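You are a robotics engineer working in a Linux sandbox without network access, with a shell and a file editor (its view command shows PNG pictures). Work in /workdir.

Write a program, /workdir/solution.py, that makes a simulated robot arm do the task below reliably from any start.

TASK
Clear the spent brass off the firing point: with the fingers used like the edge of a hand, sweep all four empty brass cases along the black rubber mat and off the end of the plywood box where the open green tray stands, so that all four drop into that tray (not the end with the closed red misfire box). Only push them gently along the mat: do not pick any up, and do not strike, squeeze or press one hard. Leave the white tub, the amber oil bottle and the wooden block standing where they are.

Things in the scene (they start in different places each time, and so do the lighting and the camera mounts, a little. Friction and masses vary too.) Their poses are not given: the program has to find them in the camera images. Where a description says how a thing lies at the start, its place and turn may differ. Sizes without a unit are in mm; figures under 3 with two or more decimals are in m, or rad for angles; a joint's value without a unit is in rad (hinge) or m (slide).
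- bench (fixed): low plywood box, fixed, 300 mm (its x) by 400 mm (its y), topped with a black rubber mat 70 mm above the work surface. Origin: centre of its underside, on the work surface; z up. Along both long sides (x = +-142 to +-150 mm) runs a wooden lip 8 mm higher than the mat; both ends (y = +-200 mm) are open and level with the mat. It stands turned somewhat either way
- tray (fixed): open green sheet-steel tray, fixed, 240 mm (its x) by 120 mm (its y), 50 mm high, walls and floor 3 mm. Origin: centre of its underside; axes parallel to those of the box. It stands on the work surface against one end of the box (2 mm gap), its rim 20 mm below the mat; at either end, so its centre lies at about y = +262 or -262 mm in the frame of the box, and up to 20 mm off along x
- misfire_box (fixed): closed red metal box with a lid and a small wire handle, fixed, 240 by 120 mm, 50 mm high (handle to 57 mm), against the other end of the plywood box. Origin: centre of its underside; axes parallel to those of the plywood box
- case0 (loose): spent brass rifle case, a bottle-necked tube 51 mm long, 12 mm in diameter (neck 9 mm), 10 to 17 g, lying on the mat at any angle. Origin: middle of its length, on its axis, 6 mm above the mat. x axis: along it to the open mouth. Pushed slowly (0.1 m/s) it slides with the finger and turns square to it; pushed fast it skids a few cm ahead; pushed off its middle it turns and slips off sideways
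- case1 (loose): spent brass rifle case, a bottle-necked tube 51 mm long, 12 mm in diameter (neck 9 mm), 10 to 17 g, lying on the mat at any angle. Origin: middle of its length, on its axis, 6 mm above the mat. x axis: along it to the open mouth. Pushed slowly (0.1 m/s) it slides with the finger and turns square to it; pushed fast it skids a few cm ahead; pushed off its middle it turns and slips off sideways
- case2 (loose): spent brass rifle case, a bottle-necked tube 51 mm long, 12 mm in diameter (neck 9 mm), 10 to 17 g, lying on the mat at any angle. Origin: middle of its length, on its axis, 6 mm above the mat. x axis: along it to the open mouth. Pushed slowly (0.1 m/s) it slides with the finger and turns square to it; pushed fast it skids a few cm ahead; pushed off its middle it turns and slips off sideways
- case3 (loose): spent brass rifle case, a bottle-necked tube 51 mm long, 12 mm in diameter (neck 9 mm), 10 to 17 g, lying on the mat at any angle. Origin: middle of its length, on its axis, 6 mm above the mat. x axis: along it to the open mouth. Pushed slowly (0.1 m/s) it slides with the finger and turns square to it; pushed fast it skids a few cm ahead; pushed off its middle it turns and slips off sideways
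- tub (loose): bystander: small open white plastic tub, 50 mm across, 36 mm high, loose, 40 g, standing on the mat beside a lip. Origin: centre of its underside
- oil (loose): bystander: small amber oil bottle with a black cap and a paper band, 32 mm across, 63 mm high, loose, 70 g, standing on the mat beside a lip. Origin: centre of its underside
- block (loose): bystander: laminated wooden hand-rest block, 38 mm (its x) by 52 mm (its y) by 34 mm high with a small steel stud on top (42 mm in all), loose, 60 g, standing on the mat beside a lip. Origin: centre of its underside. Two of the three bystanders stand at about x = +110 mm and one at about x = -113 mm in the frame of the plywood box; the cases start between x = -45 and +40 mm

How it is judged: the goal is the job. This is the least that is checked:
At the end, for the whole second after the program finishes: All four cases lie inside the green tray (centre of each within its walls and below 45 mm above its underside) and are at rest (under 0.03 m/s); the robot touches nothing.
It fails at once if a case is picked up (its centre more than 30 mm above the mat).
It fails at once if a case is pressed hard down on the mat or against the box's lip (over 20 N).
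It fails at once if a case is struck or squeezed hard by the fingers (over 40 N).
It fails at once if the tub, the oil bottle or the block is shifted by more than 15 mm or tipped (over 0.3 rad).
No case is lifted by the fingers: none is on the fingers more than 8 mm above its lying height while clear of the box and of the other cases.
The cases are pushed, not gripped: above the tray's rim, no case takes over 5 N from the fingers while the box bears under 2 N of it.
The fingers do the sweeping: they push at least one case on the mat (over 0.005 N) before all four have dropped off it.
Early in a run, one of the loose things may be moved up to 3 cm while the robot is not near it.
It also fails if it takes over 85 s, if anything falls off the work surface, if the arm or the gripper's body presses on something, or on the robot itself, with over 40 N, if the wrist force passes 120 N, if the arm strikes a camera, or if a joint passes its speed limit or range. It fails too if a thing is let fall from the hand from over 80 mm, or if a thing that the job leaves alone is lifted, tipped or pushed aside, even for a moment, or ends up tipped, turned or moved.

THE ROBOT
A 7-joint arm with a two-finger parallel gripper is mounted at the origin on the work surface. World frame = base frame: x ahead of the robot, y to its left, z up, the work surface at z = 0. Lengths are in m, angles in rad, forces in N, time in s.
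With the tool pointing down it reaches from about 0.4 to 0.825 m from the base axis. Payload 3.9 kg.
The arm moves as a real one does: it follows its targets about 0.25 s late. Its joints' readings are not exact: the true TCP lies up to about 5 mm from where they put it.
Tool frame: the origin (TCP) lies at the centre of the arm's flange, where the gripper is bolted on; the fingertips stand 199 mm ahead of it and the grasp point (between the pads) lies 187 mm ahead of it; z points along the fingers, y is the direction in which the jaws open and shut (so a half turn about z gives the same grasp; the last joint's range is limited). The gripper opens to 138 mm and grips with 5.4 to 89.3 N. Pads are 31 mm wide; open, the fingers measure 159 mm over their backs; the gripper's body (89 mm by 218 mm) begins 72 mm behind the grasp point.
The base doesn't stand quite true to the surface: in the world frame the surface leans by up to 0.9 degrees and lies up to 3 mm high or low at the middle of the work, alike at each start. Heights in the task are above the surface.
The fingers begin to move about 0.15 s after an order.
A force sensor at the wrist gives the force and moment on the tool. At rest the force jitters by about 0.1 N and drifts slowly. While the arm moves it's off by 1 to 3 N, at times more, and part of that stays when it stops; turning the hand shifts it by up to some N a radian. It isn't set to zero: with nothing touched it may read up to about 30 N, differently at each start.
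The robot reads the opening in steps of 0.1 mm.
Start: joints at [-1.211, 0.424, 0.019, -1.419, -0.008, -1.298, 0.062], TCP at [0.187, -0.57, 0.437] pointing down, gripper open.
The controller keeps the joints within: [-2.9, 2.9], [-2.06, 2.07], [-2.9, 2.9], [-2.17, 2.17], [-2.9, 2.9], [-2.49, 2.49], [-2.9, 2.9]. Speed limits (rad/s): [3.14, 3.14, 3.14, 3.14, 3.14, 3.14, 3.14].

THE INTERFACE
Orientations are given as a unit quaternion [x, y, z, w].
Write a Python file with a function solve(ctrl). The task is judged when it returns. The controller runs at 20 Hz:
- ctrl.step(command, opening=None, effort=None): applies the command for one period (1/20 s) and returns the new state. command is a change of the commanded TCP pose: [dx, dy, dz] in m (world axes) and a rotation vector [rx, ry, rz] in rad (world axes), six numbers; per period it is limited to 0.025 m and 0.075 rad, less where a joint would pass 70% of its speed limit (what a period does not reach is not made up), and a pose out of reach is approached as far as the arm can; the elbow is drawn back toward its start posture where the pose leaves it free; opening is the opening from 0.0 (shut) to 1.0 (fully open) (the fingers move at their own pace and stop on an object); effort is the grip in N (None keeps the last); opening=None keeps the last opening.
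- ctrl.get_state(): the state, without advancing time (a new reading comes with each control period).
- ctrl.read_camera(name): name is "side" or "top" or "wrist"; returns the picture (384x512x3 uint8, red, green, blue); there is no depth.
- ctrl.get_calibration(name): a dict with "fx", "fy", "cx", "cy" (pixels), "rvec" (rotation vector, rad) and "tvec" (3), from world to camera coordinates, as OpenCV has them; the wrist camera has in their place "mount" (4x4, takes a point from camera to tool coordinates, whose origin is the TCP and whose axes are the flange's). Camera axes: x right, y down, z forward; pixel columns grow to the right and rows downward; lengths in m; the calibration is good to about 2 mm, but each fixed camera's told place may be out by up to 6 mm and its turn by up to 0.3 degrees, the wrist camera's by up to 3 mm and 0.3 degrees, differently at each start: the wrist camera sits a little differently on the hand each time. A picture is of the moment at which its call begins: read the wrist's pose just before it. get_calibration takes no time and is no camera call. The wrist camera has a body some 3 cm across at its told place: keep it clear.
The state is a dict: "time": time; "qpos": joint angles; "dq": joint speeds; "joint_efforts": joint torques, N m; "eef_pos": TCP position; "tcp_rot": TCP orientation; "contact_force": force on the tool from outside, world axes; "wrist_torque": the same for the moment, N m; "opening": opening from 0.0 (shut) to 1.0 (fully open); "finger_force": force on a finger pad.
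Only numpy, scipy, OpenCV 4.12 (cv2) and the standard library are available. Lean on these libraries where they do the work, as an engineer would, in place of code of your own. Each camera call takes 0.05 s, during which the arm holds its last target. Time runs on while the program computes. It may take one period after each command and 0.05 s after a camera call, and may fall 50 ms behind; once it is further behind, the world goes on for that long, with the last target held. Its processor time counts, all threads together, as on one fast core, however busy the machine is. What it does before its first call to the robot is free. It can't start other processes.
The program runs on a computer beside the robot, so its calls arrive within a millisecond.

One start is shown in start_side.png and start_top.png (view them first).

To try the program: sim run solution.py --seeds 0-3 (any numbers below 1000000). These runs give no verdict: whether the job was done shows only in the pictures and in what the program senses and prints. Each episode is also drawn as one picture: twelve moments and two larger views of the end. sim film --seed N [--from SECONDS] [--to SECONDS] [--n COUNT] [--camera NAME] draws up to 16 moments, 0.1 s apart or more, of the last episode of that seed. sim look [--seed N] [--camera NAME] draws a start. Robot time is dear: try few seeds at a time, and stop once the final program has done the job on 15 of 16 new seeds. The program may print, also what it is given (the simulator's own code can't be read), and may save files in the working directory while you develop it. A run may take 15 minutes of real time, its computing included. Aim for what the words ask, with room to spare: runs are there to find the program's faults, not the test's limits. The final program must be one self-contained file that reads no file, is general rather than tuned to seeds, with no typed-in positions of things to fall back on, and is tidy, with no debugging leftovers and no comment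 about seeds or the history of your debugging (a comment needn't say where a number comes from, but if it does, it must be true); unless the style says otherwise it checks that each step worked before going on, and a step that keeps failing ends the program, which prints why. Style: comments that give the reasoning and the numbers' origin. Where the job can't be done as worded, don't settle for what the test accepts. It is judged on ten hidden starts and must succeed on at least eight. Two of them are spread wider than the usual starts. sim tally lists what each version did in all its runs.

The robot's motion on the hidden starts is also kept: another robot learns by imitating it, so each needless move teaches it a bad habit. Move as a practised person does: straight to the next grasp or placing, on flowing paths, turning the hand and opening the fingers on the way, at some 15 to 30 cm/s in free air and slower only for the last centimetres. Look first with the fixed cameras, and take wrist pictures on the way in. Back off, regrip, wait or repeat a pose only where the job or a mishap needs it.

View /workdir/start_side.png

View /workdir/start_top.png

```bash
cd /workdir; ls -la; sim --help; sim run --help; sim look --help; sim film --help; nproc; python3 -V
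```

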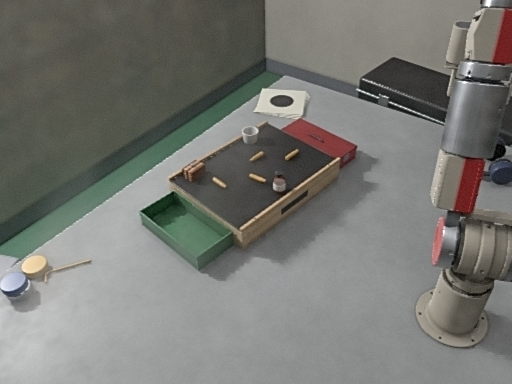

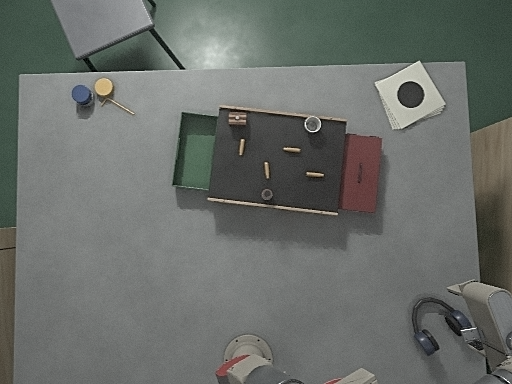

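```text
total 544
drwxr-xr-x  3 agent agent   4096 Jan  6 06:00 .
drwxr-xr-x 23 root  root    4096 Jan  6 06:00 ..
drwxr-xr-x  2 agent agent   4096 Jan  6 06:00 pics
-rw-r--r--  1 agent agent 260863 Jan  1  1970 start_side.png
-rw-r--r--  1 agent agent 282027 Jan  1  1970 start_top.png
usage: sim [-h] {run,look,film,tally} ...

positional arguments:
  {run,look,film,tally}

options:
  -h, --help            show this help message and exit
usage: sim run [-h] [--seeds SEEDS] [--film] program

positional arguments:
  program

options:
  -h, --help     show this help message and exit
  --seeds SEEDS
  --film
usage: sim look [-h] [--seed SEED] [--camera CAMERA]

options:
  -h, --help       show this help message and exit
  --seed SEED
  --camera CAMERA
usage: sim film [-h] [--seed SEED] [--from START] [--to STOP] [--n N]
                [--camera CAMERA]

options:
  -h, --help       show this help message and exit
  --seed SEED
  --from START
  --to STOP
  --n N
  --camera CAMERA
4
Python 3.13.15
```

```bash
cd /workdir; mkdir -p d; cat > probe.py <<'E'
import numpy as np, cv2, pickle, time, os
def solve(ctrl):
    s=ctrl.get_state(); print(s)
    out={'s':s}
    for n in ('side','top','wrist'):
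        c=ctrl.get_calibration(n); print(n,c)
        out[n]=(c,ctrl.read_camera(n))
    print(os.getcwd())
    pickle.dump(out,open('/workdir/d/p_%d.pkl'%time.time_ns(),'wb'))
E
sim run probe.py --seeds 0-1; ls d pics; sim look --seed 2 --camera top; sim tally
```

```text
seed 0: ran (1.45 s)
  peaks (forces smoothed over 0.04 s; joint_speed as a share of its limit): {'wrist_N': 3.05, 'joint_speed': 0.02}
  printed:
    {'time': 0.0, 'qpos': array([-1.20665529,  0.43348431,  0.02608102, -1.42742785, -0.00344174,
           -1.2951023 ,  0.05767827]), 'dq': array([-0.00390818, -0.03271564, -0.00829284,  0.03801058, -0.01298419,
           -0.01022609, -0.00450083]), 'joint_efforts': array([ -0.85125519, -28.4033809 ,  -1.72955928,  12.00784299,
            -0.90174629,  -0.22817585,   0.06013982]), 'eef_pos': array([ 0.193883  , -0.56833993,  0.42819696]), 'tcp_rot': array([ 0.81396065, -0.5808635 , -0.00400206, -0.00704523]), 'contact_force': array([  7.15203386,  13.69398292, -22.93408908]), 'wrist_torque': array([ 0.44166535, -0.0255479 ,  0.12007784]), 'finger_force': 0.0, 'opening': 1.0000436109899693}
    side {'fx': 483.559634899685, 'fy': 483.559634899685, 'cx': 264.7645514995999, 'cy': 193.44970997663287, 'rvec': array([ 0.8488781 , -2.48358892,  1.17915634]), 'tvec': array([0.42139316, 0.29466703, 1.046686  ])}
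    top {'fx': 377.00247359210243, 'fy': 377.00247359210243, 'cx': 254.26768790086447, 'cy': 187.47461647248903, 'rvec': array([ 2.17230799, -2.18786333,  0.10015954]), 'tvec': array([-0.03549798,  0.56549279,  1.16833835])}
    wrist {'fx': 295.8592566503875, 'fy': 295.8592566503875, 'cx': 256.3094051187084, 'cy': 193.5065737809411, 'mount': array([[ 2.92649163e-04, -9.64205872e-01, -2.65154578e-01,
             7.83897549e-02],
           [ 9.99999897e-01,  3.74066271e-04, -2.56558881e-04,
             1.41095295e-02],
           [ 3.46560964e-04, -2.65154476e-01,  9.64205883e-01,
             1.87814455e-02],
           [ 0.00000000e+00,  0.00000000e+00,  0.00000000e+00,
             1.00000000e+00]])}
    /workdir
seed 1: ran (1.45 s)
  peaks (forces smoothed over 0.04 s; joint_speed as a share of its limit): {'wrist_N': 3.05, 'joint_speed': 0.02}
  printed:
    {'time': 0.0, 'qpos': array([-1.20664795,  0.43349103,  0.02607078, -1.42743516, -0.00343966,
           -1.29508288,  0.05766376]), 'dq': array([-0.00352212, -0.03173519, -0.00325598,  0.04029447, -0.01265279,
           -0.01223002, -0.00374448]), 'joint_efforts': array([ -0.84378623, -28.34780477,  -1.70284181,  12.07400017,
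            -0.85223977,  -0.20683072,   0.05926965]), 'eef_pos': array([ 0.19388355, -0.56834135,  0.42819035]), 'tcp_rot': array([ 0.81396412, -0.58085867, -0.00400034, -0.00704295]), 'contact_force': array([  2.02483202, -13.09211007,  -5.9148697 ]), 'wrist_torque': array([ 0.03200512, -0.01763197,  0.02906786]), 'finger_force': 0.0, 'opening': 1.0000436109899693}
    side {'fx': 483.559634899685, 'fy': 483.559634899685, 'cx': 264.7645514995999, 'cy': 193.44970997663287, 'rvec': array([ 0.7924406 , -2.49661149,  1.15966286]), 'tvec': array([0.43843522, 0.27285075, 1.06815815])}
    top {'fx': 377.00247359210243, 'fy': 377.00247359210243, 'cx': 254.26768790086447, 'cy': 187.47461647248903, 'rvec': array([ 2.15111869, -2.19476289,  0.10603537]), 'tvec': array([-0.01360478,  0.56146861,  1.18545754])}
    wrist {'fx': 295.8592566503875, 'fy': 295.8592566503875, 'cx': 256.3094051187084, 'cy': 193.5065737809411, 'mount': array([[ 2.92649163e-04, -9.64205872e-01, -2.65154578e-01,
             7.83893950e-02],
           [ 9.99999897e-01,  3.74066271e-04, -2.56558881e-04,
             1.41131468e-02],
           [ 3.46560964e-04, -2.65154476e-01,  9.64205883e-01,
             1.87808659e-02],
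           [ 0.00000000e+00,  0.00000000e+00,  0.00000000e+00,
             1.00000000e+00]])}
    /workdir
2 run
d:
p_1799215274317733294.pkl
p_1799215274492470430.pkl

pics:
picture: /workdir/pics/look_1.png
version 1, probe.py: 2 runs, on seeds 0-1; peak wrist force 3 N, highest fall 0 mm, largest shift of a thing to be left alone 0 mm
The program as it stands hasn't run.
```

```bash
cd /workdir; for s in 3 4 5 6 7 8 9 10 11 12 13; do sim look --seed $s --camera top; done; ls pics; python3 -c "
import cv2,numpy as np,glob
ims=[cv2.imread('pics/look_%d.png'%i) for i in range(1,13)]
print(ims[0].shape)
c=[cv2.resize(i[50:260,130:430],None,fx=1.7,fy=1.7,interpolation=cv2.INTER_CUBIC) for i in ims]
cv2.imwrite('m.png',np.vstack([np.hstack(c[i:i+3]) for i in range(0,12,3)]))"
```

View /workdir/m.png

```text
picture: /workdir/pics/look_2.png
picture: /workdir/pics/look_3.png
picture: /workdir/pics/look_4.png
picture: /workdir/pics/look_5.png
picture: /workdir/pics/look_6.png
picture: /workdir/pics/look_7.png
picture: /workdir/pics/look_8.png
picture: /workdir/pics/look_9.png
picture: /workdir/pics/look_10.png
picture: /workdir/pics/look_11.png
picture: /workdir/pics/look_12.png
look_1.png
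look_10.png
look_11.png
look_12.png
look_2.png
look_3.png
look_4.png
look_5.png
look_6.png
look_7.png
look_8.png
look_9.png
(384, 512, 3)
```

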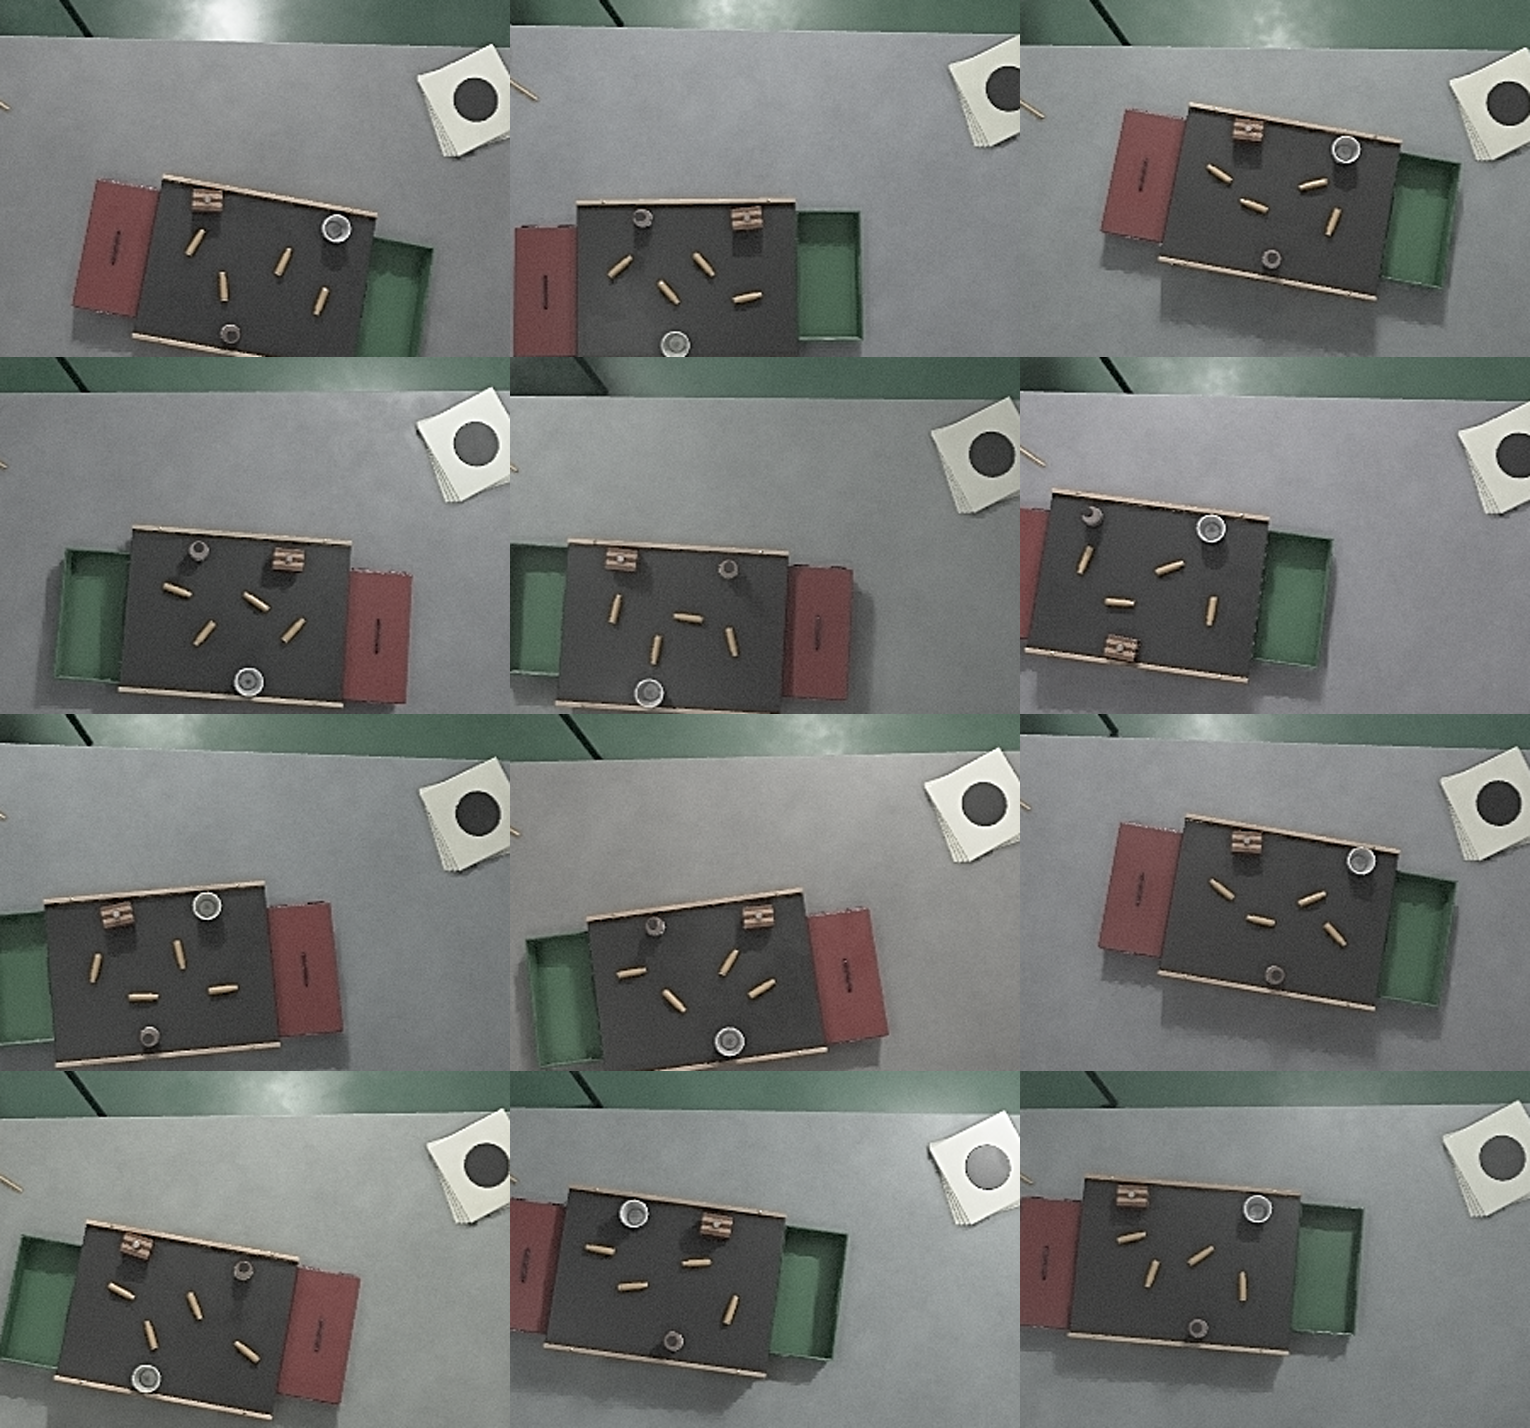

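```bash
cd /workdir; cat > t.py <<'E'
import pickle,glob,cv2,numpy as np
rows=[]
for f in sorted(glob.glob('d/p_*')):
    d=pickle.load(open(f,'rb')); r=[]
    for n in ('top','side'):
        c,im=d[n]
        R=cv2.Rodrigues(c['rvec'])[0]; print(n,-R.T@c['tvec'])
        K=np.array([[c['fx'],0,c['cx']],[0,c['fy'],c['cy']],[0,0,1]])
        s=.001
        A=np.array([[0,-s,.95],[-s,0,.45],[0,0,.07]])
        H=K@(R@A+np.outer(c['tvec'],[0,0,1]))
        w=cv2.warpPerspective(im,H,(900,650),flags=cv2.WARP_INVERSE_MAP|cv2.INTER_CUBIC); r.append(w)
    rows.append(np.hstack(r))
cv2.imwrite('m.png',np.vstack(rows)[...,::-1])
cv2.imwrite('w.png',d['wrist'][1][...,::-1])
E
python3 t.py
```

View /workdir/m.png

View /workdir/w.png

```text
top [ 0.44505876 -0.02171436  1.2337718 ]
side [-0.03452822  0.77033236  0.90168213]
top [ 0.46266162 -0.0323573   1.2128289 ]
side [-0.03402855  0.75595521  0.88731405]
```

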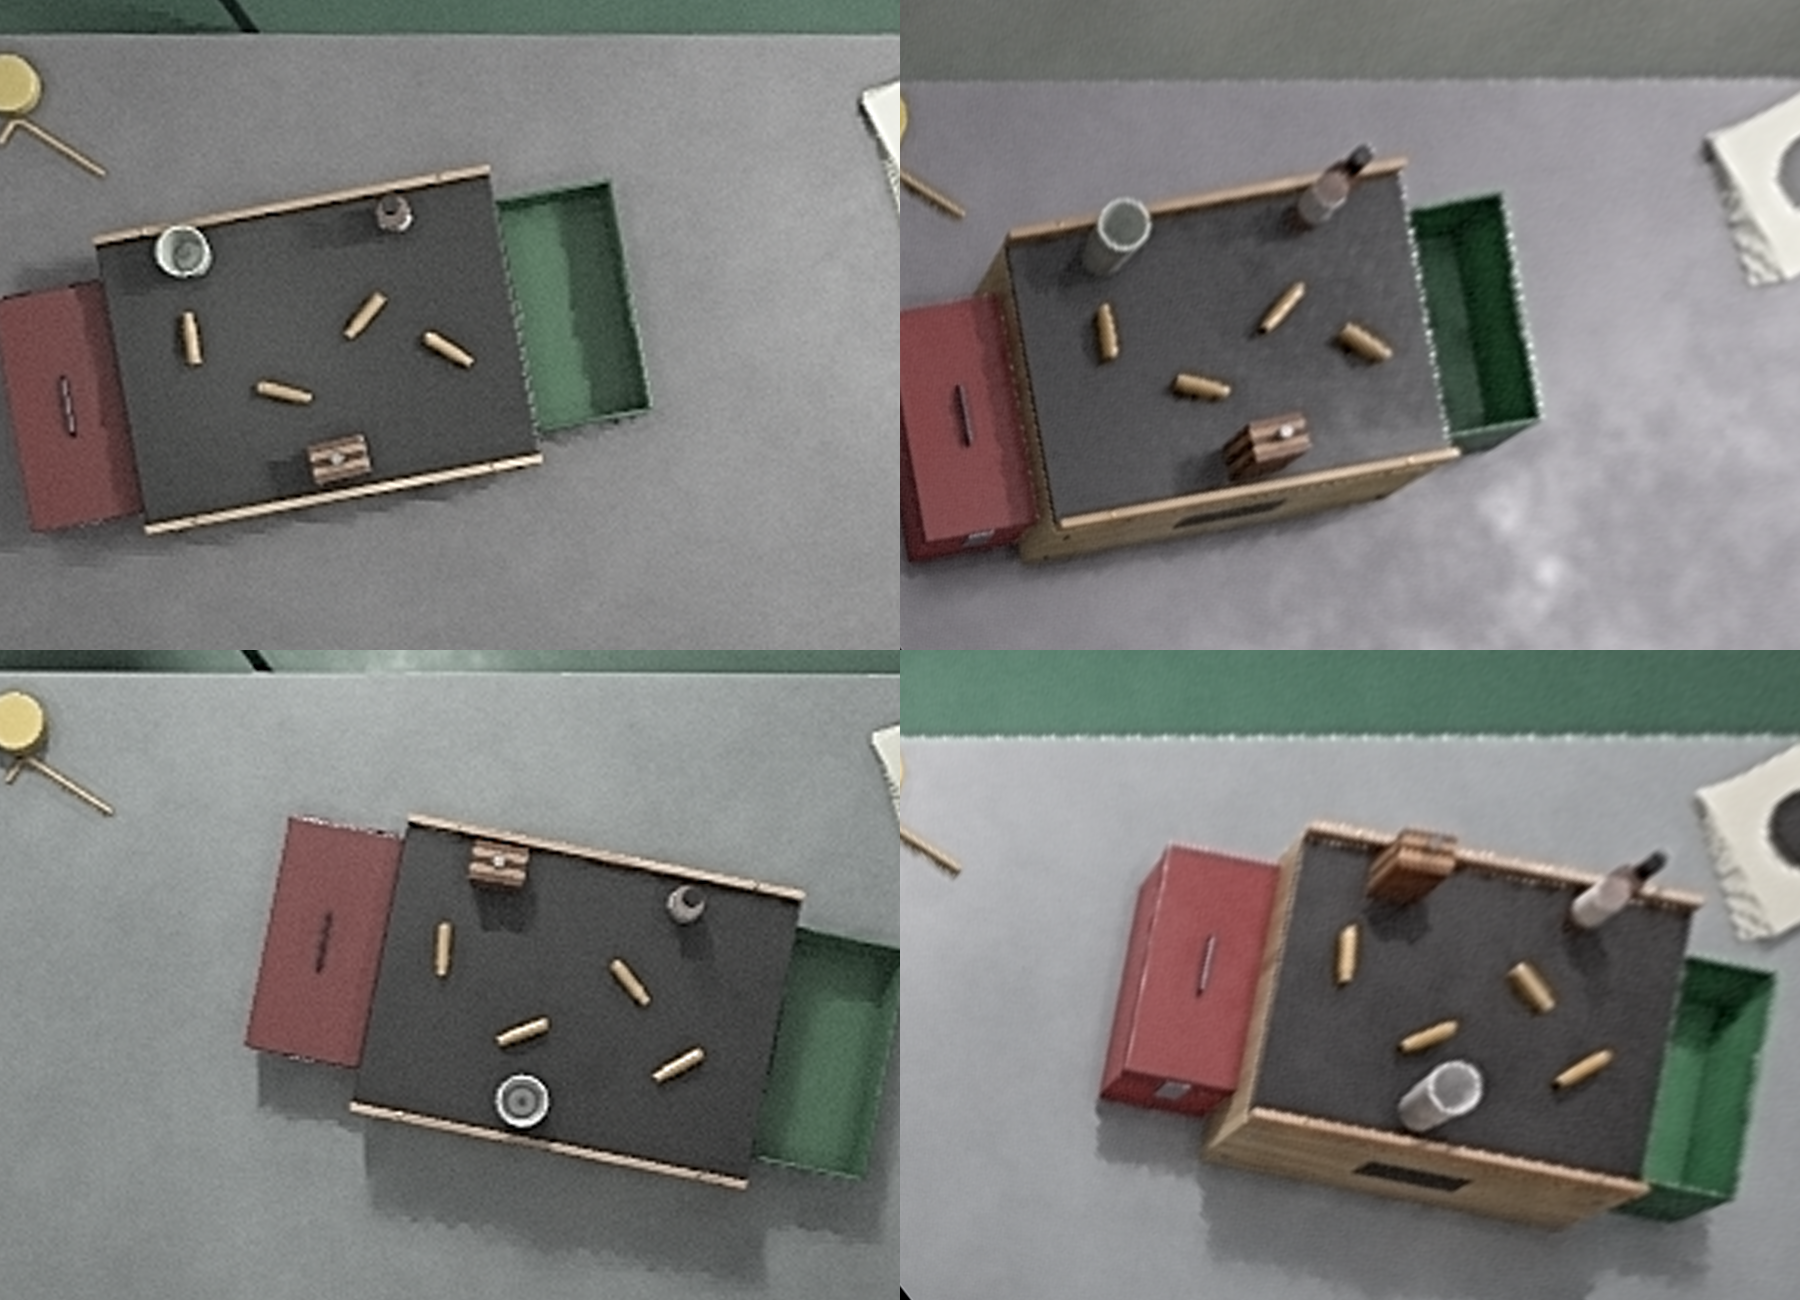

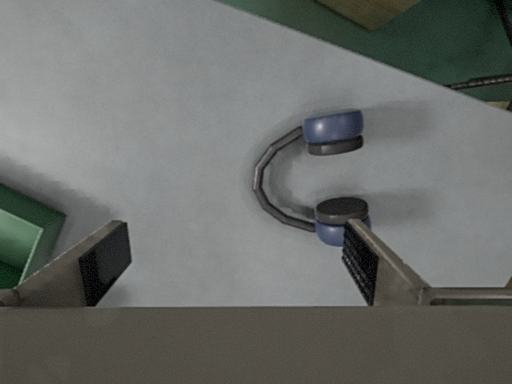

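```bash
cd /workdir; cat > probe2.py <<'E'
import numpy as np, cv2, pickle
from scipy.spatial.transform import Rotation as Ro
def down(yaw): return Ro.from_euler('z',yaw)*Ro.from_euler('x',np.pi)
def solve(ctrl):
    s=ctrl.get_state(); log=[]; pics=[]
    st={'p':s['eef_pos'].copy(),'R':Ro.from_quat(s['tcp_rot'])}
    def go(p,R,op=None):
        s=ctrl.step(np.r_[p-st['p'],(R*st['R'].inv()).as_rotvec()],op)
        st['p']=p.copy(); st['R']=R; log.append((s,p.copy(),R.as_quat())); return s
    def move(p,yaw,T,op=None,w=10):
        p0,R0=st['p'].copy(),st['R']; rv=(down(yaw)*R0.inv()).as_rotvec(); n=int(T*20); p=np.array(p)
        for i in range(1,n+1+w):
            u=min(1,i/n); u=u*u*(3-2*u); s=go(p0+(p-p0)*u,Ro.from_rotvec(rv*u)*R0,op)
        return s
    def snap():
        s=ctrl.get_state(); pics.append((s,{n:(ctrl.get_calibration(n),ctrl.read_camera(n)) for n in('wrist','side','top')}))
        print(len(pics),s['time'],s['eef_pos']-st['p'],(Ro.from_quat(s['tcp_rot'])*st['R'].inv()).as_rotvec(),s['qpos'].round(2),s['opening'])
    def touch():
        f0=ctrl.get_state()['contact_force']
        for i in range(70):
            s=go(st['p']-[0,0,.0006],st['R'])
            if s['contact_force'][2]-f0[2]>4: break
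        print('touch',s['time'],s['eef_pos'],st['p'])
        for i in range(10): go(st['p'],st['R'])
    move([.55,.05,.36],0,3,0.0); snap()
    move([.55,.05,.285],0,1); touch(); snap()
    move([.55,.05,.36],0,.8)
    move([.57,-.15,.36],-1.57,2,.15); snap()
    move([.57,-.15,.285],-1.57,1); touch(); snap()
    move([.57,-.15,.36],-1.57,.8)
    move([.62,-.29,.36],-.8,1.5,0.05); snap()
    move([.62,-.29,.285],-.8,1); touch(); snap()
    move([.62,-.29,.36],-.8,.8)
    move([.35,.35,.6],-.8,3,0.0); snap()
    move([.35,.35,.6],.77,2,0.0); snap()
    pickle.dump((log,pics),open('d/probe2.pkl','wb'))
E
sim run probe2.py --seeds 1; ls pics; cat > t.py <<'E'
import pickle,cv2,numpy as np
log,pics=pickle.load(open('d/probe2.pkl','rb'))
a=[p[1]['wrist'][1] for p in pics[:6]]+[pics[i][1]['side'][1] for i in (3,6,7)]
cv2.imwrite('m.png',np.vstack([np.hstack(a[i:i+3]) for i in (0,3,6)])[...,::-1])
f0=log[0][0]['contact_force']
for s,p,q in log[:160]: print('%.2f'%s['time'],(p*1e3).round(1),(s['eef_pos']*1e3).round(1),(s['contact_force']-f0).round(1),round(s['opening'],3))
E
python3 t.py
```

View /workdir/m.png

```text
seed 1: ran (35.65 s)
  peaks (forces smoothed over 0.04 s; joint_speed as a share of its limit): {'wrist_N': 24.01, 'joint_speed': 0.37}
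  printed:
    1 3.5 [-0.00671193 -0.00859139  0.00896406] [-0.01096719 -0.01330246 -0.02565846] [-0.08  0.34  0.29 -1.73 -0.12 -1.08  0.28] 0.0030091583078935887
    touch 7.4 [0.54494506 0.0485443  0.27193674] [0.55  0.05  0.258]
    2 7.9 [-0.00540862 -0.00118911  0.01383188] [-0.00747211 -0.02082551 -0.01207344] [ 0.13  0.48  0.02 -1.8  -0.03 -0.85  0.19] 0.0030091583078935887
    3 11.85 [-0.00604594 -0.00173051  0.00979669] [-0.01473186  0.00489781 -0.01326176] [-0.04  0.49 -0.25 -1.52  0.11 -1.14  1.28] 0.15045791539467945
    touch 17.0 [ 0.56361466 -0.15162351  0.25486143] [ 0.57  -0.15   0.243]
    4 17.5 [-0.00637892 -0.0016334   0.00914328] [-0.01486566  0.00667856 -0.01337525] [-0.17  0.58 -0.05 -1.69  0.02 -0.88  1.36] 0.15045791539467945
    5 20.95 [-0.00596904 -0.00058169  0.00982229] [-0.01585597 -0.00697948 -0.01125833] [-0.47  0.6   0.13 -1.3  -0.09 -1.23  0.48] 0.05015263846489315
    touch 26.1 [ 0.61361057 -0.29161563  0.25485664] [ 0.62  -0.29   0.243]
    6 26.6 [-0.00639072 -0.00161563  0.00913655] [-0.01530719 -0.00558202 -0.0133596 ] [-0.42  0.72  0.04 -1.41 -0.05 -1.    0.45] 0.05015263846489315
    7 31.55 [-0.00599635 -0.00229016  0.00883408] [-0.01612167 -0.00612771 -0.01447422] [ 0.64  0.13  0.26 -1.38 -0.05 -1.64  1.72] 0.0030091583078935887
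    8 34.2 [-0.00600302 -0.00172321  0.00859891] [ 0.00436864 -0.01430277 -0.0151479 ] [ 0.71  0.14  0.18 -1.38 -0.03 -1.61  0.13] 0.0030091583078935887
seed 1 drawn, picture: /workdir/pics/film_3_1.png
1 run
film_3_1.png
look_1.png
look_10.png
look_11.png
look_12.png
look_2.png
look_3.png
look_4.png
look_5.png
look_6.png
look_7.png
look_8.png
look_9.png
0.05 [ 194.2 -567.8  428.1] [ 193.8 -568.6  428.1] [0. 0. 0.] 1.0
0.10 [ 195.  -566.3  428. ] [ 193.9 -568.4  426.9] [ 0.   2.  -2.9] 1.0
0.15 [ 196.5 -563.9  427.7] [ 193.7 -568.3  428.3] [-0.6  1.9  1.1] 1.0
0.20 [ 198.4 -560.5  427.3] [ 193.9 -568.6  427.8] [ 0.5 -0.  -0.7] 0.957
0.25 [ 200.9 -556.2  426.8] [ 193.9 -568.3  427.1] [-0.1  1.9 -3.2] 0.878
0.30 [ 203.9 -551.   426.3] [ 193.7 -568.   429.1] [ 0.6 -0.2 -0.7] 0.785
0.35 [ 207.3 -545.1  425.6] [ 193.1 -566.2  431. ] [0.1 0.9 0.3] 0.689
0.40 [ 211.2 -538.3  424.9] [ 192.4 -563.7  431.9] [0.3 0.8 0.1] 0.591
0.45 [ 215.5 -530.8  424. ] [ 191.7 -560.5  432.6] [-0.2  1.2 -0.3] 0.492
0.50 [ 220.3 -522.5  423.1] [ 191.9 -556.2  433.1] [-1.7  1.2  0.1] 0.394
0.55 [ 225.4 -513.6  422.2] [ 194.3 -550.6  433.5] [-0.8  1.8  0.3] 0.295
0.60 [ 230.9 -504.   421.1] [ 198.6 -544.   433.4] [-0.6  1.2 -0.5] 0.197
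0.65 [ 236.8 -493.8  420. ] [ 204.2 -536.6  433. ] [-0.1  1.3 -1.5] 0.097
0.70 [ 243.  -483.1  418.8] [ 210.2 -528.4  432.4] [ 0.6  0.7 -1.9] 0.034
0.75 [ 249.5 -471.7  417.5] [ 215.8 -519.8  431.6] [ 0.6  1.8 -2.5] 0.012
0.80 [ 256.3 -459.9  416.2] [ 221.2 -510.8  430.8] [-0.3  0.3 -0.3] 0.004
0.85 [ 263.4 -447.6  414.9] [ 226.6 -501.3  429.9] [-0.6  0.5 -1. ] 0.003
0.90 [ 270.8 -434.8  413.5] [ 232.  -491.3  428.8] [ 0.1  1.7 -0.4] 0.003
0.95 [ 278.4 -421.6  412. ] [ 238.  -480.7  427.8] [-0.3  1.2 -0.5] 0.003
1.00 [ 286.2 -408.   410.5] [ 244.9 -469.3  426.6] [0.1 0.6 0.8] 0.003
1.05 [ 294.2 -394.1  409. ] [ 252.1 -457.4  425.4] [-1.   0.9  0.8] 0.003
1.10 [ 302.4 -379.9  407.4] [ 259.4 -445.2  424.1] [-1.3  1.3 -0.8] 0.003
1.15 [ 310.8 -365.4  405.8] [ 266.9 -432.5  422.8] [-1.4  0.4 -2.4] 0.003
1.20 [ 319.2 -350.7  404.2] [ 274.6 -419.3  421.4] [ 0.3  1.3 -1.1] 0.003
1.25 [ 327.8 -335.7  402.5] [ 282.6 -405.8  420. ] [ 0.2  1.6 -0.3] 0.003
1.30 [ 336.5 -320.6  400.9] [ 290.7 -392.   418.5] [-0.4  1.6  1.6] 0.003
1.35 [ 345.3 -305.4  399.2] [ 299.1 -377.9  417. ] [0.1 1.5 0.2] 0.003
1.40 [ 354.2 -290.   397.5] [ 307.5 -363.5  415.4] [ 1.4  2.1 -1.2] 0.003
1.45 [ 363.  -274.6  395.8] [ 316.1 -348.9  413.9] [ 2.2  2.8 -1.2] 0.003
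1.50 [ 371.9 -259.2  394.1] [ 324.7 -334.1  412.2] [ 0.3  1.7 -0.9] 0.003
1.55 [ 380.8 -243.7  392.4] [ 333.5 -319.2  410.6] [ 0.1  2.7 -0.3] 0.003
1.60 [ 389.7 -228.3  390.7] [ 342.3 -304.1  409. ] [-0.5  4.  -2.1] 0.003
1.65 [ 398.6 -212.9  389. ] [ 351.1 -289.   407.3] [-0.6  3.8 -1.1] 0.003
1.70 [ 407.3 -197.7  387.3] [ 360.  -273.8  405.6] [-0.8  1.  -1.2] 0.003
1.75 [ 416.  -182.6  385.7] [ 368.9 -258.5  403.9] [-0.2  2.5 -1.4] 0.003
1.80 [ 424.6 -167.7  384. ] [ 377.7 -243.3  402.2] [-0.7  3.3  1. ] 0.003
1.85 [ 433.1 -152.9  382.4] [ 386.5 -228.2  400.6] [1.4 2.8 2.5] 0.003
1.90 [ 441.5 -138.4  380.8] [ 395.2 -213.1  399. ] [1.2 2.6 0.4] 0.003
1.95 [ 449.7 -124.2  379.2] [ 403.6 -197.9  398.1] [ 2.1  3.2 -1.7] 0.003
2.00 [ 457.7 -110.3  377.7] [ 411.8 -182.8  397.8] [ 0.5  2.5 -0.8] 0.003
2.05 [465.5 -96.7 376.2] [ 420.2 -167.8  396.7] [1.  2.1 0.2] 0.003
2.10 [473.1 -83.6 374.7] [ 428.1 -152.7  394.7] [ 0.9  2.6 -0.8] 0.003
2.15 [480.4 -70.8 373.3] [ 435.4 -137.6  392.2] [ 1.5  4.3 -0.8] 0.003
2.20 [487.5 -58.5 372. ] [ 442.2 -122.6  389.4] [ 1.7  3.7 -2.9] 0.003
2.25 [494.4 -46.6 370.7] [ 449.1 -107.9  387.4] [ 2.4  3.4 -1.8] 0.003
2.30 [500.9 -35.3 369.4] [456.3 -93.6 385.9] [1.4 3.1 0.1] 0.003
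2.35 [507.1 -24.5 368.2] [463.6 -80.5 384.5] [0.9 3.7 0.2] 0.003
2.40 [513.  -14.3 367.1] [470.8 -68.5 383.2] [1.2 1.4 0.9] 0.003
2.45 [518.5  -4.7 366. ] [477.9 -56.6 381.9] [ 0.6  1.2 -0.2] 0.003
2.50 [523.6   4.2 365.1] [484.7 -44.9 380.7] [ 1.5  3.7 -0.5] 0.003
2.55 [528.4  12.4 364.1] [491.2 -33.8 379.5] [ 1.1  3.4 -1.6] 0.003
2.60 [532.7  20.  363.3] [497.3 -23.2 378.4] [ 0.3  3.8 -0.1] 0.003
2.65 [536.6  26.7 362.6] [502.9 -13.3 377.3] [1.3 3.2 0.4] 0.003
2.70 [540.   32.7 361.9] [508.3  -3.9 376.3] [1.  2.  0.4] 0.003
2.75 [543.   37.8 361.3] [513.1   4.8 375.4] [0.7 2.6 0.9] 0.003
2.80 [545.5  42.1 360.9] [517.5  12.8 374.5] [0.5 2.8 0.6] 0.003
2.85 [547.4  45.5 360.5] [521.5  20.1 373.7] [ 1.2  2.7 -0.6] 0.003
2.90 [548.8  48.  360.2] [525.4  26.8 373.1] [-0.4  3.5 -0.4] 0.003
2.95 [549.7  49.5 360.1] [529.4  32.8 372.4] [-0.7  2.5 -0.1] 0.003
3.00 [550.  50. 360.] [532.9  38.2 371.8] [ 0.2  3.1 -0.8] 0.003
3.05 [550.  50. 360.] [535.8  42.4 371.2] [ 1.   3.  -1.1] 0.003
3.10 [550.  50. 360.] [538.   44.8 370.5] [ 0.6  3.4 -0.9] 0.003
3.15 [550.  50. 360.] [539.6  46.  370. ] [ 1.   3.4 -0.4] 0.003
3.20 [550.  50. 360.] [540.8  46.6 369.7] [ 1.1  3.1 -1. ] 0.003
3.25 [550.  50. 360.] [541.7  46.5 369.5] [ 1.1  3.4 -1. ] 0.003
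3.30 [550.  50. 360.] [542.4  46.  369.3] [ 0.6  3.  -0.6] 0.003
3.35 [550.  50. 360.] [542.8  45.1 369.2] [-0.   2.7 -0.7] 0.003
3.40 [550.  50. 360.] [543.   43.8 369.1] [ 0.6  2.7 -0.3] 0.003
3.45 [550.  50. 360.] [543.1  42.5 369. ] [ 0.2  3.4 -0.1] 0.003
3.50 [550.  50. 360.] [543.3  41.4 369. ] [ 0.6  3.1 -1. ] 0.003
3.70 [550.   50.  359.5] [543.4  44.5 369. ] [ 0.5  2.8 -1.4] 0.003
3.75 [550.   50.  357.9] [543.3  46.3 369. ] [ 1.4  3.2 -0.8] 0.003
3.80 [550.   50.  355.4] [543.2  47.8 368.9] [ 0.7  3.2 -0.5] 0.003
3.85 [550.   50.  352.2] [543.2  49.  368.5] [ 0.6  3.3 -0.9] 0.003
3.90 [550.   50.  348.3] [543.4  49.8 367.8] [-0.1  3.  -0.4] 0.003
3.95 [550.   50.  343.8] [543.8  50.5 366.8] [-0.2  2.8 -1. ] 0.003
4.00 [550.   50.  338.9] [544.5  50.8 365.4] [ 0.   3.1 -0.7] 0.003
4.05 [550.   50.  333.6] [545.4  50.9 363.6] [0.4 3.6 0.1] 0.003
4.10 [550.   50.  328.1] [546.2  50.7 360.8] [0.6 3.1 0.1] 0.003
4.15 [550.   50.  322.5] [546.5  50.3 356.6] [1.9 2.7 0.5] 0.003
4.20 [550.   50.  316.9] [545.8  49.9 351.6] [ 0.4  2.2 -0.3] 0.003
4.25 [550.   50.  311.4] [545.1  49.4 346.3] [ 0.5  2.  -0.7] 0.003
4.30 [550.   50.  306.1] [544.5  48.9 340.8] [ 1.2  2.9 -0.5] 0.003
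4.35 [550.   50.  301.2] [544.   48.5 335.3] [ 0.6  2.6 -0.1] 0.003
4.40 [550.   50.  296.7] [543.9  48.2 329.8] [0.2 3.  0.5] 0.003
4.45 [550.   50.  292.8] [544.   47.9 324.5] [ 0.5  2.5 -0. ] 0.003
4.50 [550.   50.  289.6] [543.9  47.6 319.4] [0.8 3.  0.1] 0.003
4.55 [550.   50.  287.1] [543.9  47.3 314.5] [ 1.7  3.1 -0.1] 0.003
4.60 [550.   50.  285.5] [543.9  47.  310. ] [1.1 2.4 0.1] 0.003
4.65 [550.  50. 285.] [543.9  46.7 306. ] [ 1.2  2.1 -0.5] 0.003
4.70 [550.  50. 285.] [543.9  46.4 302.7] [ 1.   2.1 -1.4] 0.003
4.75 [550.  50. 285.] [544.   46.3 300. ] [ 0.8  3.  -0.4] 0.003
4.80 [550.  50. 285.] [544.   46.5 298.1] [ 0.8  2.9 -0.4] 0.003
4.85 [550.  50. 285.] [543.9  47.  296.8] [ 0.9  2.7 -0.1] 0.003
4.90 [550.  50. 285.] [543.9  47.7 295.9] [ 0.6  2.6 -0.3] 0.003
4.95 [550.  50. 285.] [543.9  48.7 295.3] [ 0.3  2.  -0.7] 0.003
5.00 [550.  50. 285.] [543.8  50.  294.9] [ 0.2  2.  -0.1] 0.003
5.05 [550.  50. 285.] [543.6  51.5 294.4] [-0.1  4.5 -0.5] 0.003
5.10 [550.  50. 285.] [543.4  52.4 294.1] [ 0.6  3.5 -0.4] 0.003
5.15 [550.  50. 285.] [543.1  53.1 293.9] [0.7 3.  0.1] 0.003
5.20 [550.   50.  284.4] [542.7  53.4 293.6] [ 0.5  3.2 -0.2] 0.003
5.25 [550.   50.  283.8] [542.4  53.5 293.4] [ 0.6  3.4 -0.5] 0.003
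5.30 [550.   50.  283.2] [542.2  53.4 293.1] [ 0.5  3.  -0.1] 0.003
5.35 [550.   50.  282.6] [542.2  52.8 292.8] [ 0.4  2.9 -0.2] 0.003
5.40 [550.  50. 282.] [542.1  51.6 292.3] [ 0.5  2.4 -0.4] 0.003
5.45 [550.   50.  281.4] [542.2  50.4 291.8] [ 0.5  2.5 -0.4] 0.003
5.50 [550.   50.  280.8] [542.2  49.3 291.3] [ 0.4  2.4 -0.4] 0.003
5.55 [550.   50.  280.2] [542.3  48.2 290.8] [ 1.   2.7 -0.2] 0.003
5.60 [550.   50.  279.6] [542.4  47.2 290.2] [ 0.2  3.3 -0.7] 0.003
5.65 [550.  50. 279.] [542.5  46.1 289.7] [ 0.6  2.9 -0.9] 0.003
5.70 [550.   50.  278.4] [542.6  45.1 289.1] [ 0.2  2.7 -0.7] 0.003
5.75 [550.   50.  277.8] [542.7  44.1 288.6] [ 0.7  3.1 -0.5] 0.003
5.80 [550.   50.  277.2] [542.7  44.  288. ] [ 0.6  2.  -0.5] 0.003
5.85 [550.   50.  276.6] [542.6  45.1 287.5] [ 0.2  2.9 -0.5] 0.003
5.90 [550.  50. 276.] [542.7  46.4 287. ] [-0.4  3.3 -0.8] 0.003
5.95 [550.   50.  275.4] [543.2  47.3 286.8] [ 0.1  3.2 -0.6] 0.003
6.00 [550.   50.  274.8] [543.4  47.9 286.4] [-0.2  2.5 -0.1] 0.003
6.05 [550.   50.  274.2] [543.5  48.2 285.9] [ 0.6  2.6 -0.1] 0.003
6.10 [550.   50.  273.6] [543.5  48.4 285.3] [ 0.3  2.9 -0.4] 0.003
6.15 [550.  50. 273.] [543.5  48.5 284.8] [ 0.5  2.9 -0.6] 0.003
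6.20 [550.   50.  272.4] [543.6  48.6 284.2] [ 0.   3.1 -0.4] 0.003
6.25 [550.   50.  271.8] [543.6  48.6 283.7] [ 0.2  3.1 -0.2] 0.003
6.30 [550.   50.  271.2] [543.7  48.6 283.1] [ 0.2  2.9 -0.7] 0.003
6.35 [550.   50.  270.6] [543.8  48.6 282.6] [-0.1  2.8 -0.8] 0.003
6.40 [550.  50. 270.] [543.8  48.6 282. ] [ 0.   3.1 -0.2] 0.003
6.45 [550.   50.  269.4] [543.9  48.6 281.5] [ 0.4  2.9 -0.6] 0.003
6.50 [550.   50.  268.8] [544.   48.6 281. ] [ 0.6  2.5 -0.7] 0.003
6.55 [550.   50.  268.2] [544.1  48.6 280.4] [ 0.6  3.2 -0.3] 0.003
6.60 [550.   50.  267.6] [544.1  48.5 279.9] [ 0.7  2.9 -0.7] 0.003
6.65 [550.  50. 267.] [544.2  48.5 279.3] [ 0.8  2.8 -0.3] 0.003
6.70 [550.   50.  266.4] [544.3  48.5 278.8] [ 0.2  2.4 -0.1] 0.003
6.75 [550.   50.  265.8] [544.4  48.5 278.3] [ 0.7  2.8 -0.2] 0.003
6.80 [550.   50.  265.2] [544.5  48.5 277.7] [ 0.5  3.  -0.8] 0.003
6.85 [550.   50.  264.6] [544.6  48.5 277.2] [ 0.6  3.2 -0.6] 0.003
6.90 [550.  50. 264.] [544.7  48.5 276.7] [ 0.7  2.9 -0.6] 0.003
6.95 [550.   50.  263.4] [544.8  48.5 276.1] [ 0.4  3.1 -0.2] 0.003
7.00 [550.   50.  262.8] [544.9  48.5 275.6] [ 0.9  2.9 -0.3] 0.003
7.05 [550.   50.  262.2] [544.9  48.5 275.1] [ 1.2  2.7 -0.6] 0.003
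7.10 [550.   50.  261.6] [545.   48.5 274.6] [ 0.6  2.7 -0.3] 0.003
7.15 [550.  50. 261.] [545.1  48.5 274. ] [ 0.5  3.  -0.3] 0.003
7.20 [550.   50.  260.4] [545.2  48.5 273.5] [ 0.3  2.7 -0.3] 0.003
7.25 [550.   50.  259.8] [545.1  48.5 272.7] [ 0.6  2.5 -0.6] 0.003
7.30 [550.   50.  259.2] [544.9  48.5 272.1] [-0.7  2.6  3.4] 0.003
7.35 [550.   50.  258.6] [545.   48.5 272.1] [-0.6  2.9  3.9] 0.003
7.40 [550.  50. 258.] [544.9  48.5 271.9] [-0.2  3.2 11.8] 0.003
7.45 [550.  50. 258.] [544.9  48.6 271.9] [-0.8  3.1 13.2] 0.003
7.50 [550.  50. 258.] [544.9  48.7 271.9] [-1.5  2.9 16.1] 0.003
7.55 [550.  50. 258.] [544.9  48.7 271.9] [-2.   2.9 18.7] 0.003
7.60 [550.  50. 258.] [544.8  48.7 271.9] [-2.1  3.  20.6] 0.003
7.65 [550.  50. 258.] [544.8  48.8 271.9] [-2.2  2.9 21.9] 0.003
7.70 [550.  50. 258.] [544.7  48.8 271.9] [-2.2  2.9 22.7] 0.003
7.75 [550.  50. 258.] [544.7  48.8 271.8] [-2.2  2.8 23.4] 0.003
7.80 [550.  50. 258.] [544.7  48.8 271.8] [-2.2  2.9 23.9] 0.003
7.85 [550.  50. 258.] [544.6  48.8 271.8] [-2.1  3.1 24.2] 0.003
7.90 [550.  50. 258.] [544.6  48.8 271.8] [-1.9  3.  24.5] 0.003
8.10 [550.   50.  259.1] [544.5  48.8 271.8] [-1.5  2.9 25.6] 0.003
8.15 [550.   50.  262.4] [544.5  48.8 271.8] [-1.2  3.  25.4] 0.003
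8.20 [550.   50.  267.4] [544.4  48.8 271.8] [-0.9  3.1 24.9] 0.003
8.25 [550.   50.  273.9] [544.4  48.8 271.8] [-0.8  2.9 24.5] 0.003
8.30 [550.   50.  281.7] [544.4  48.8 271.8] [ 0.8  2.9 23.3] 0.003
```

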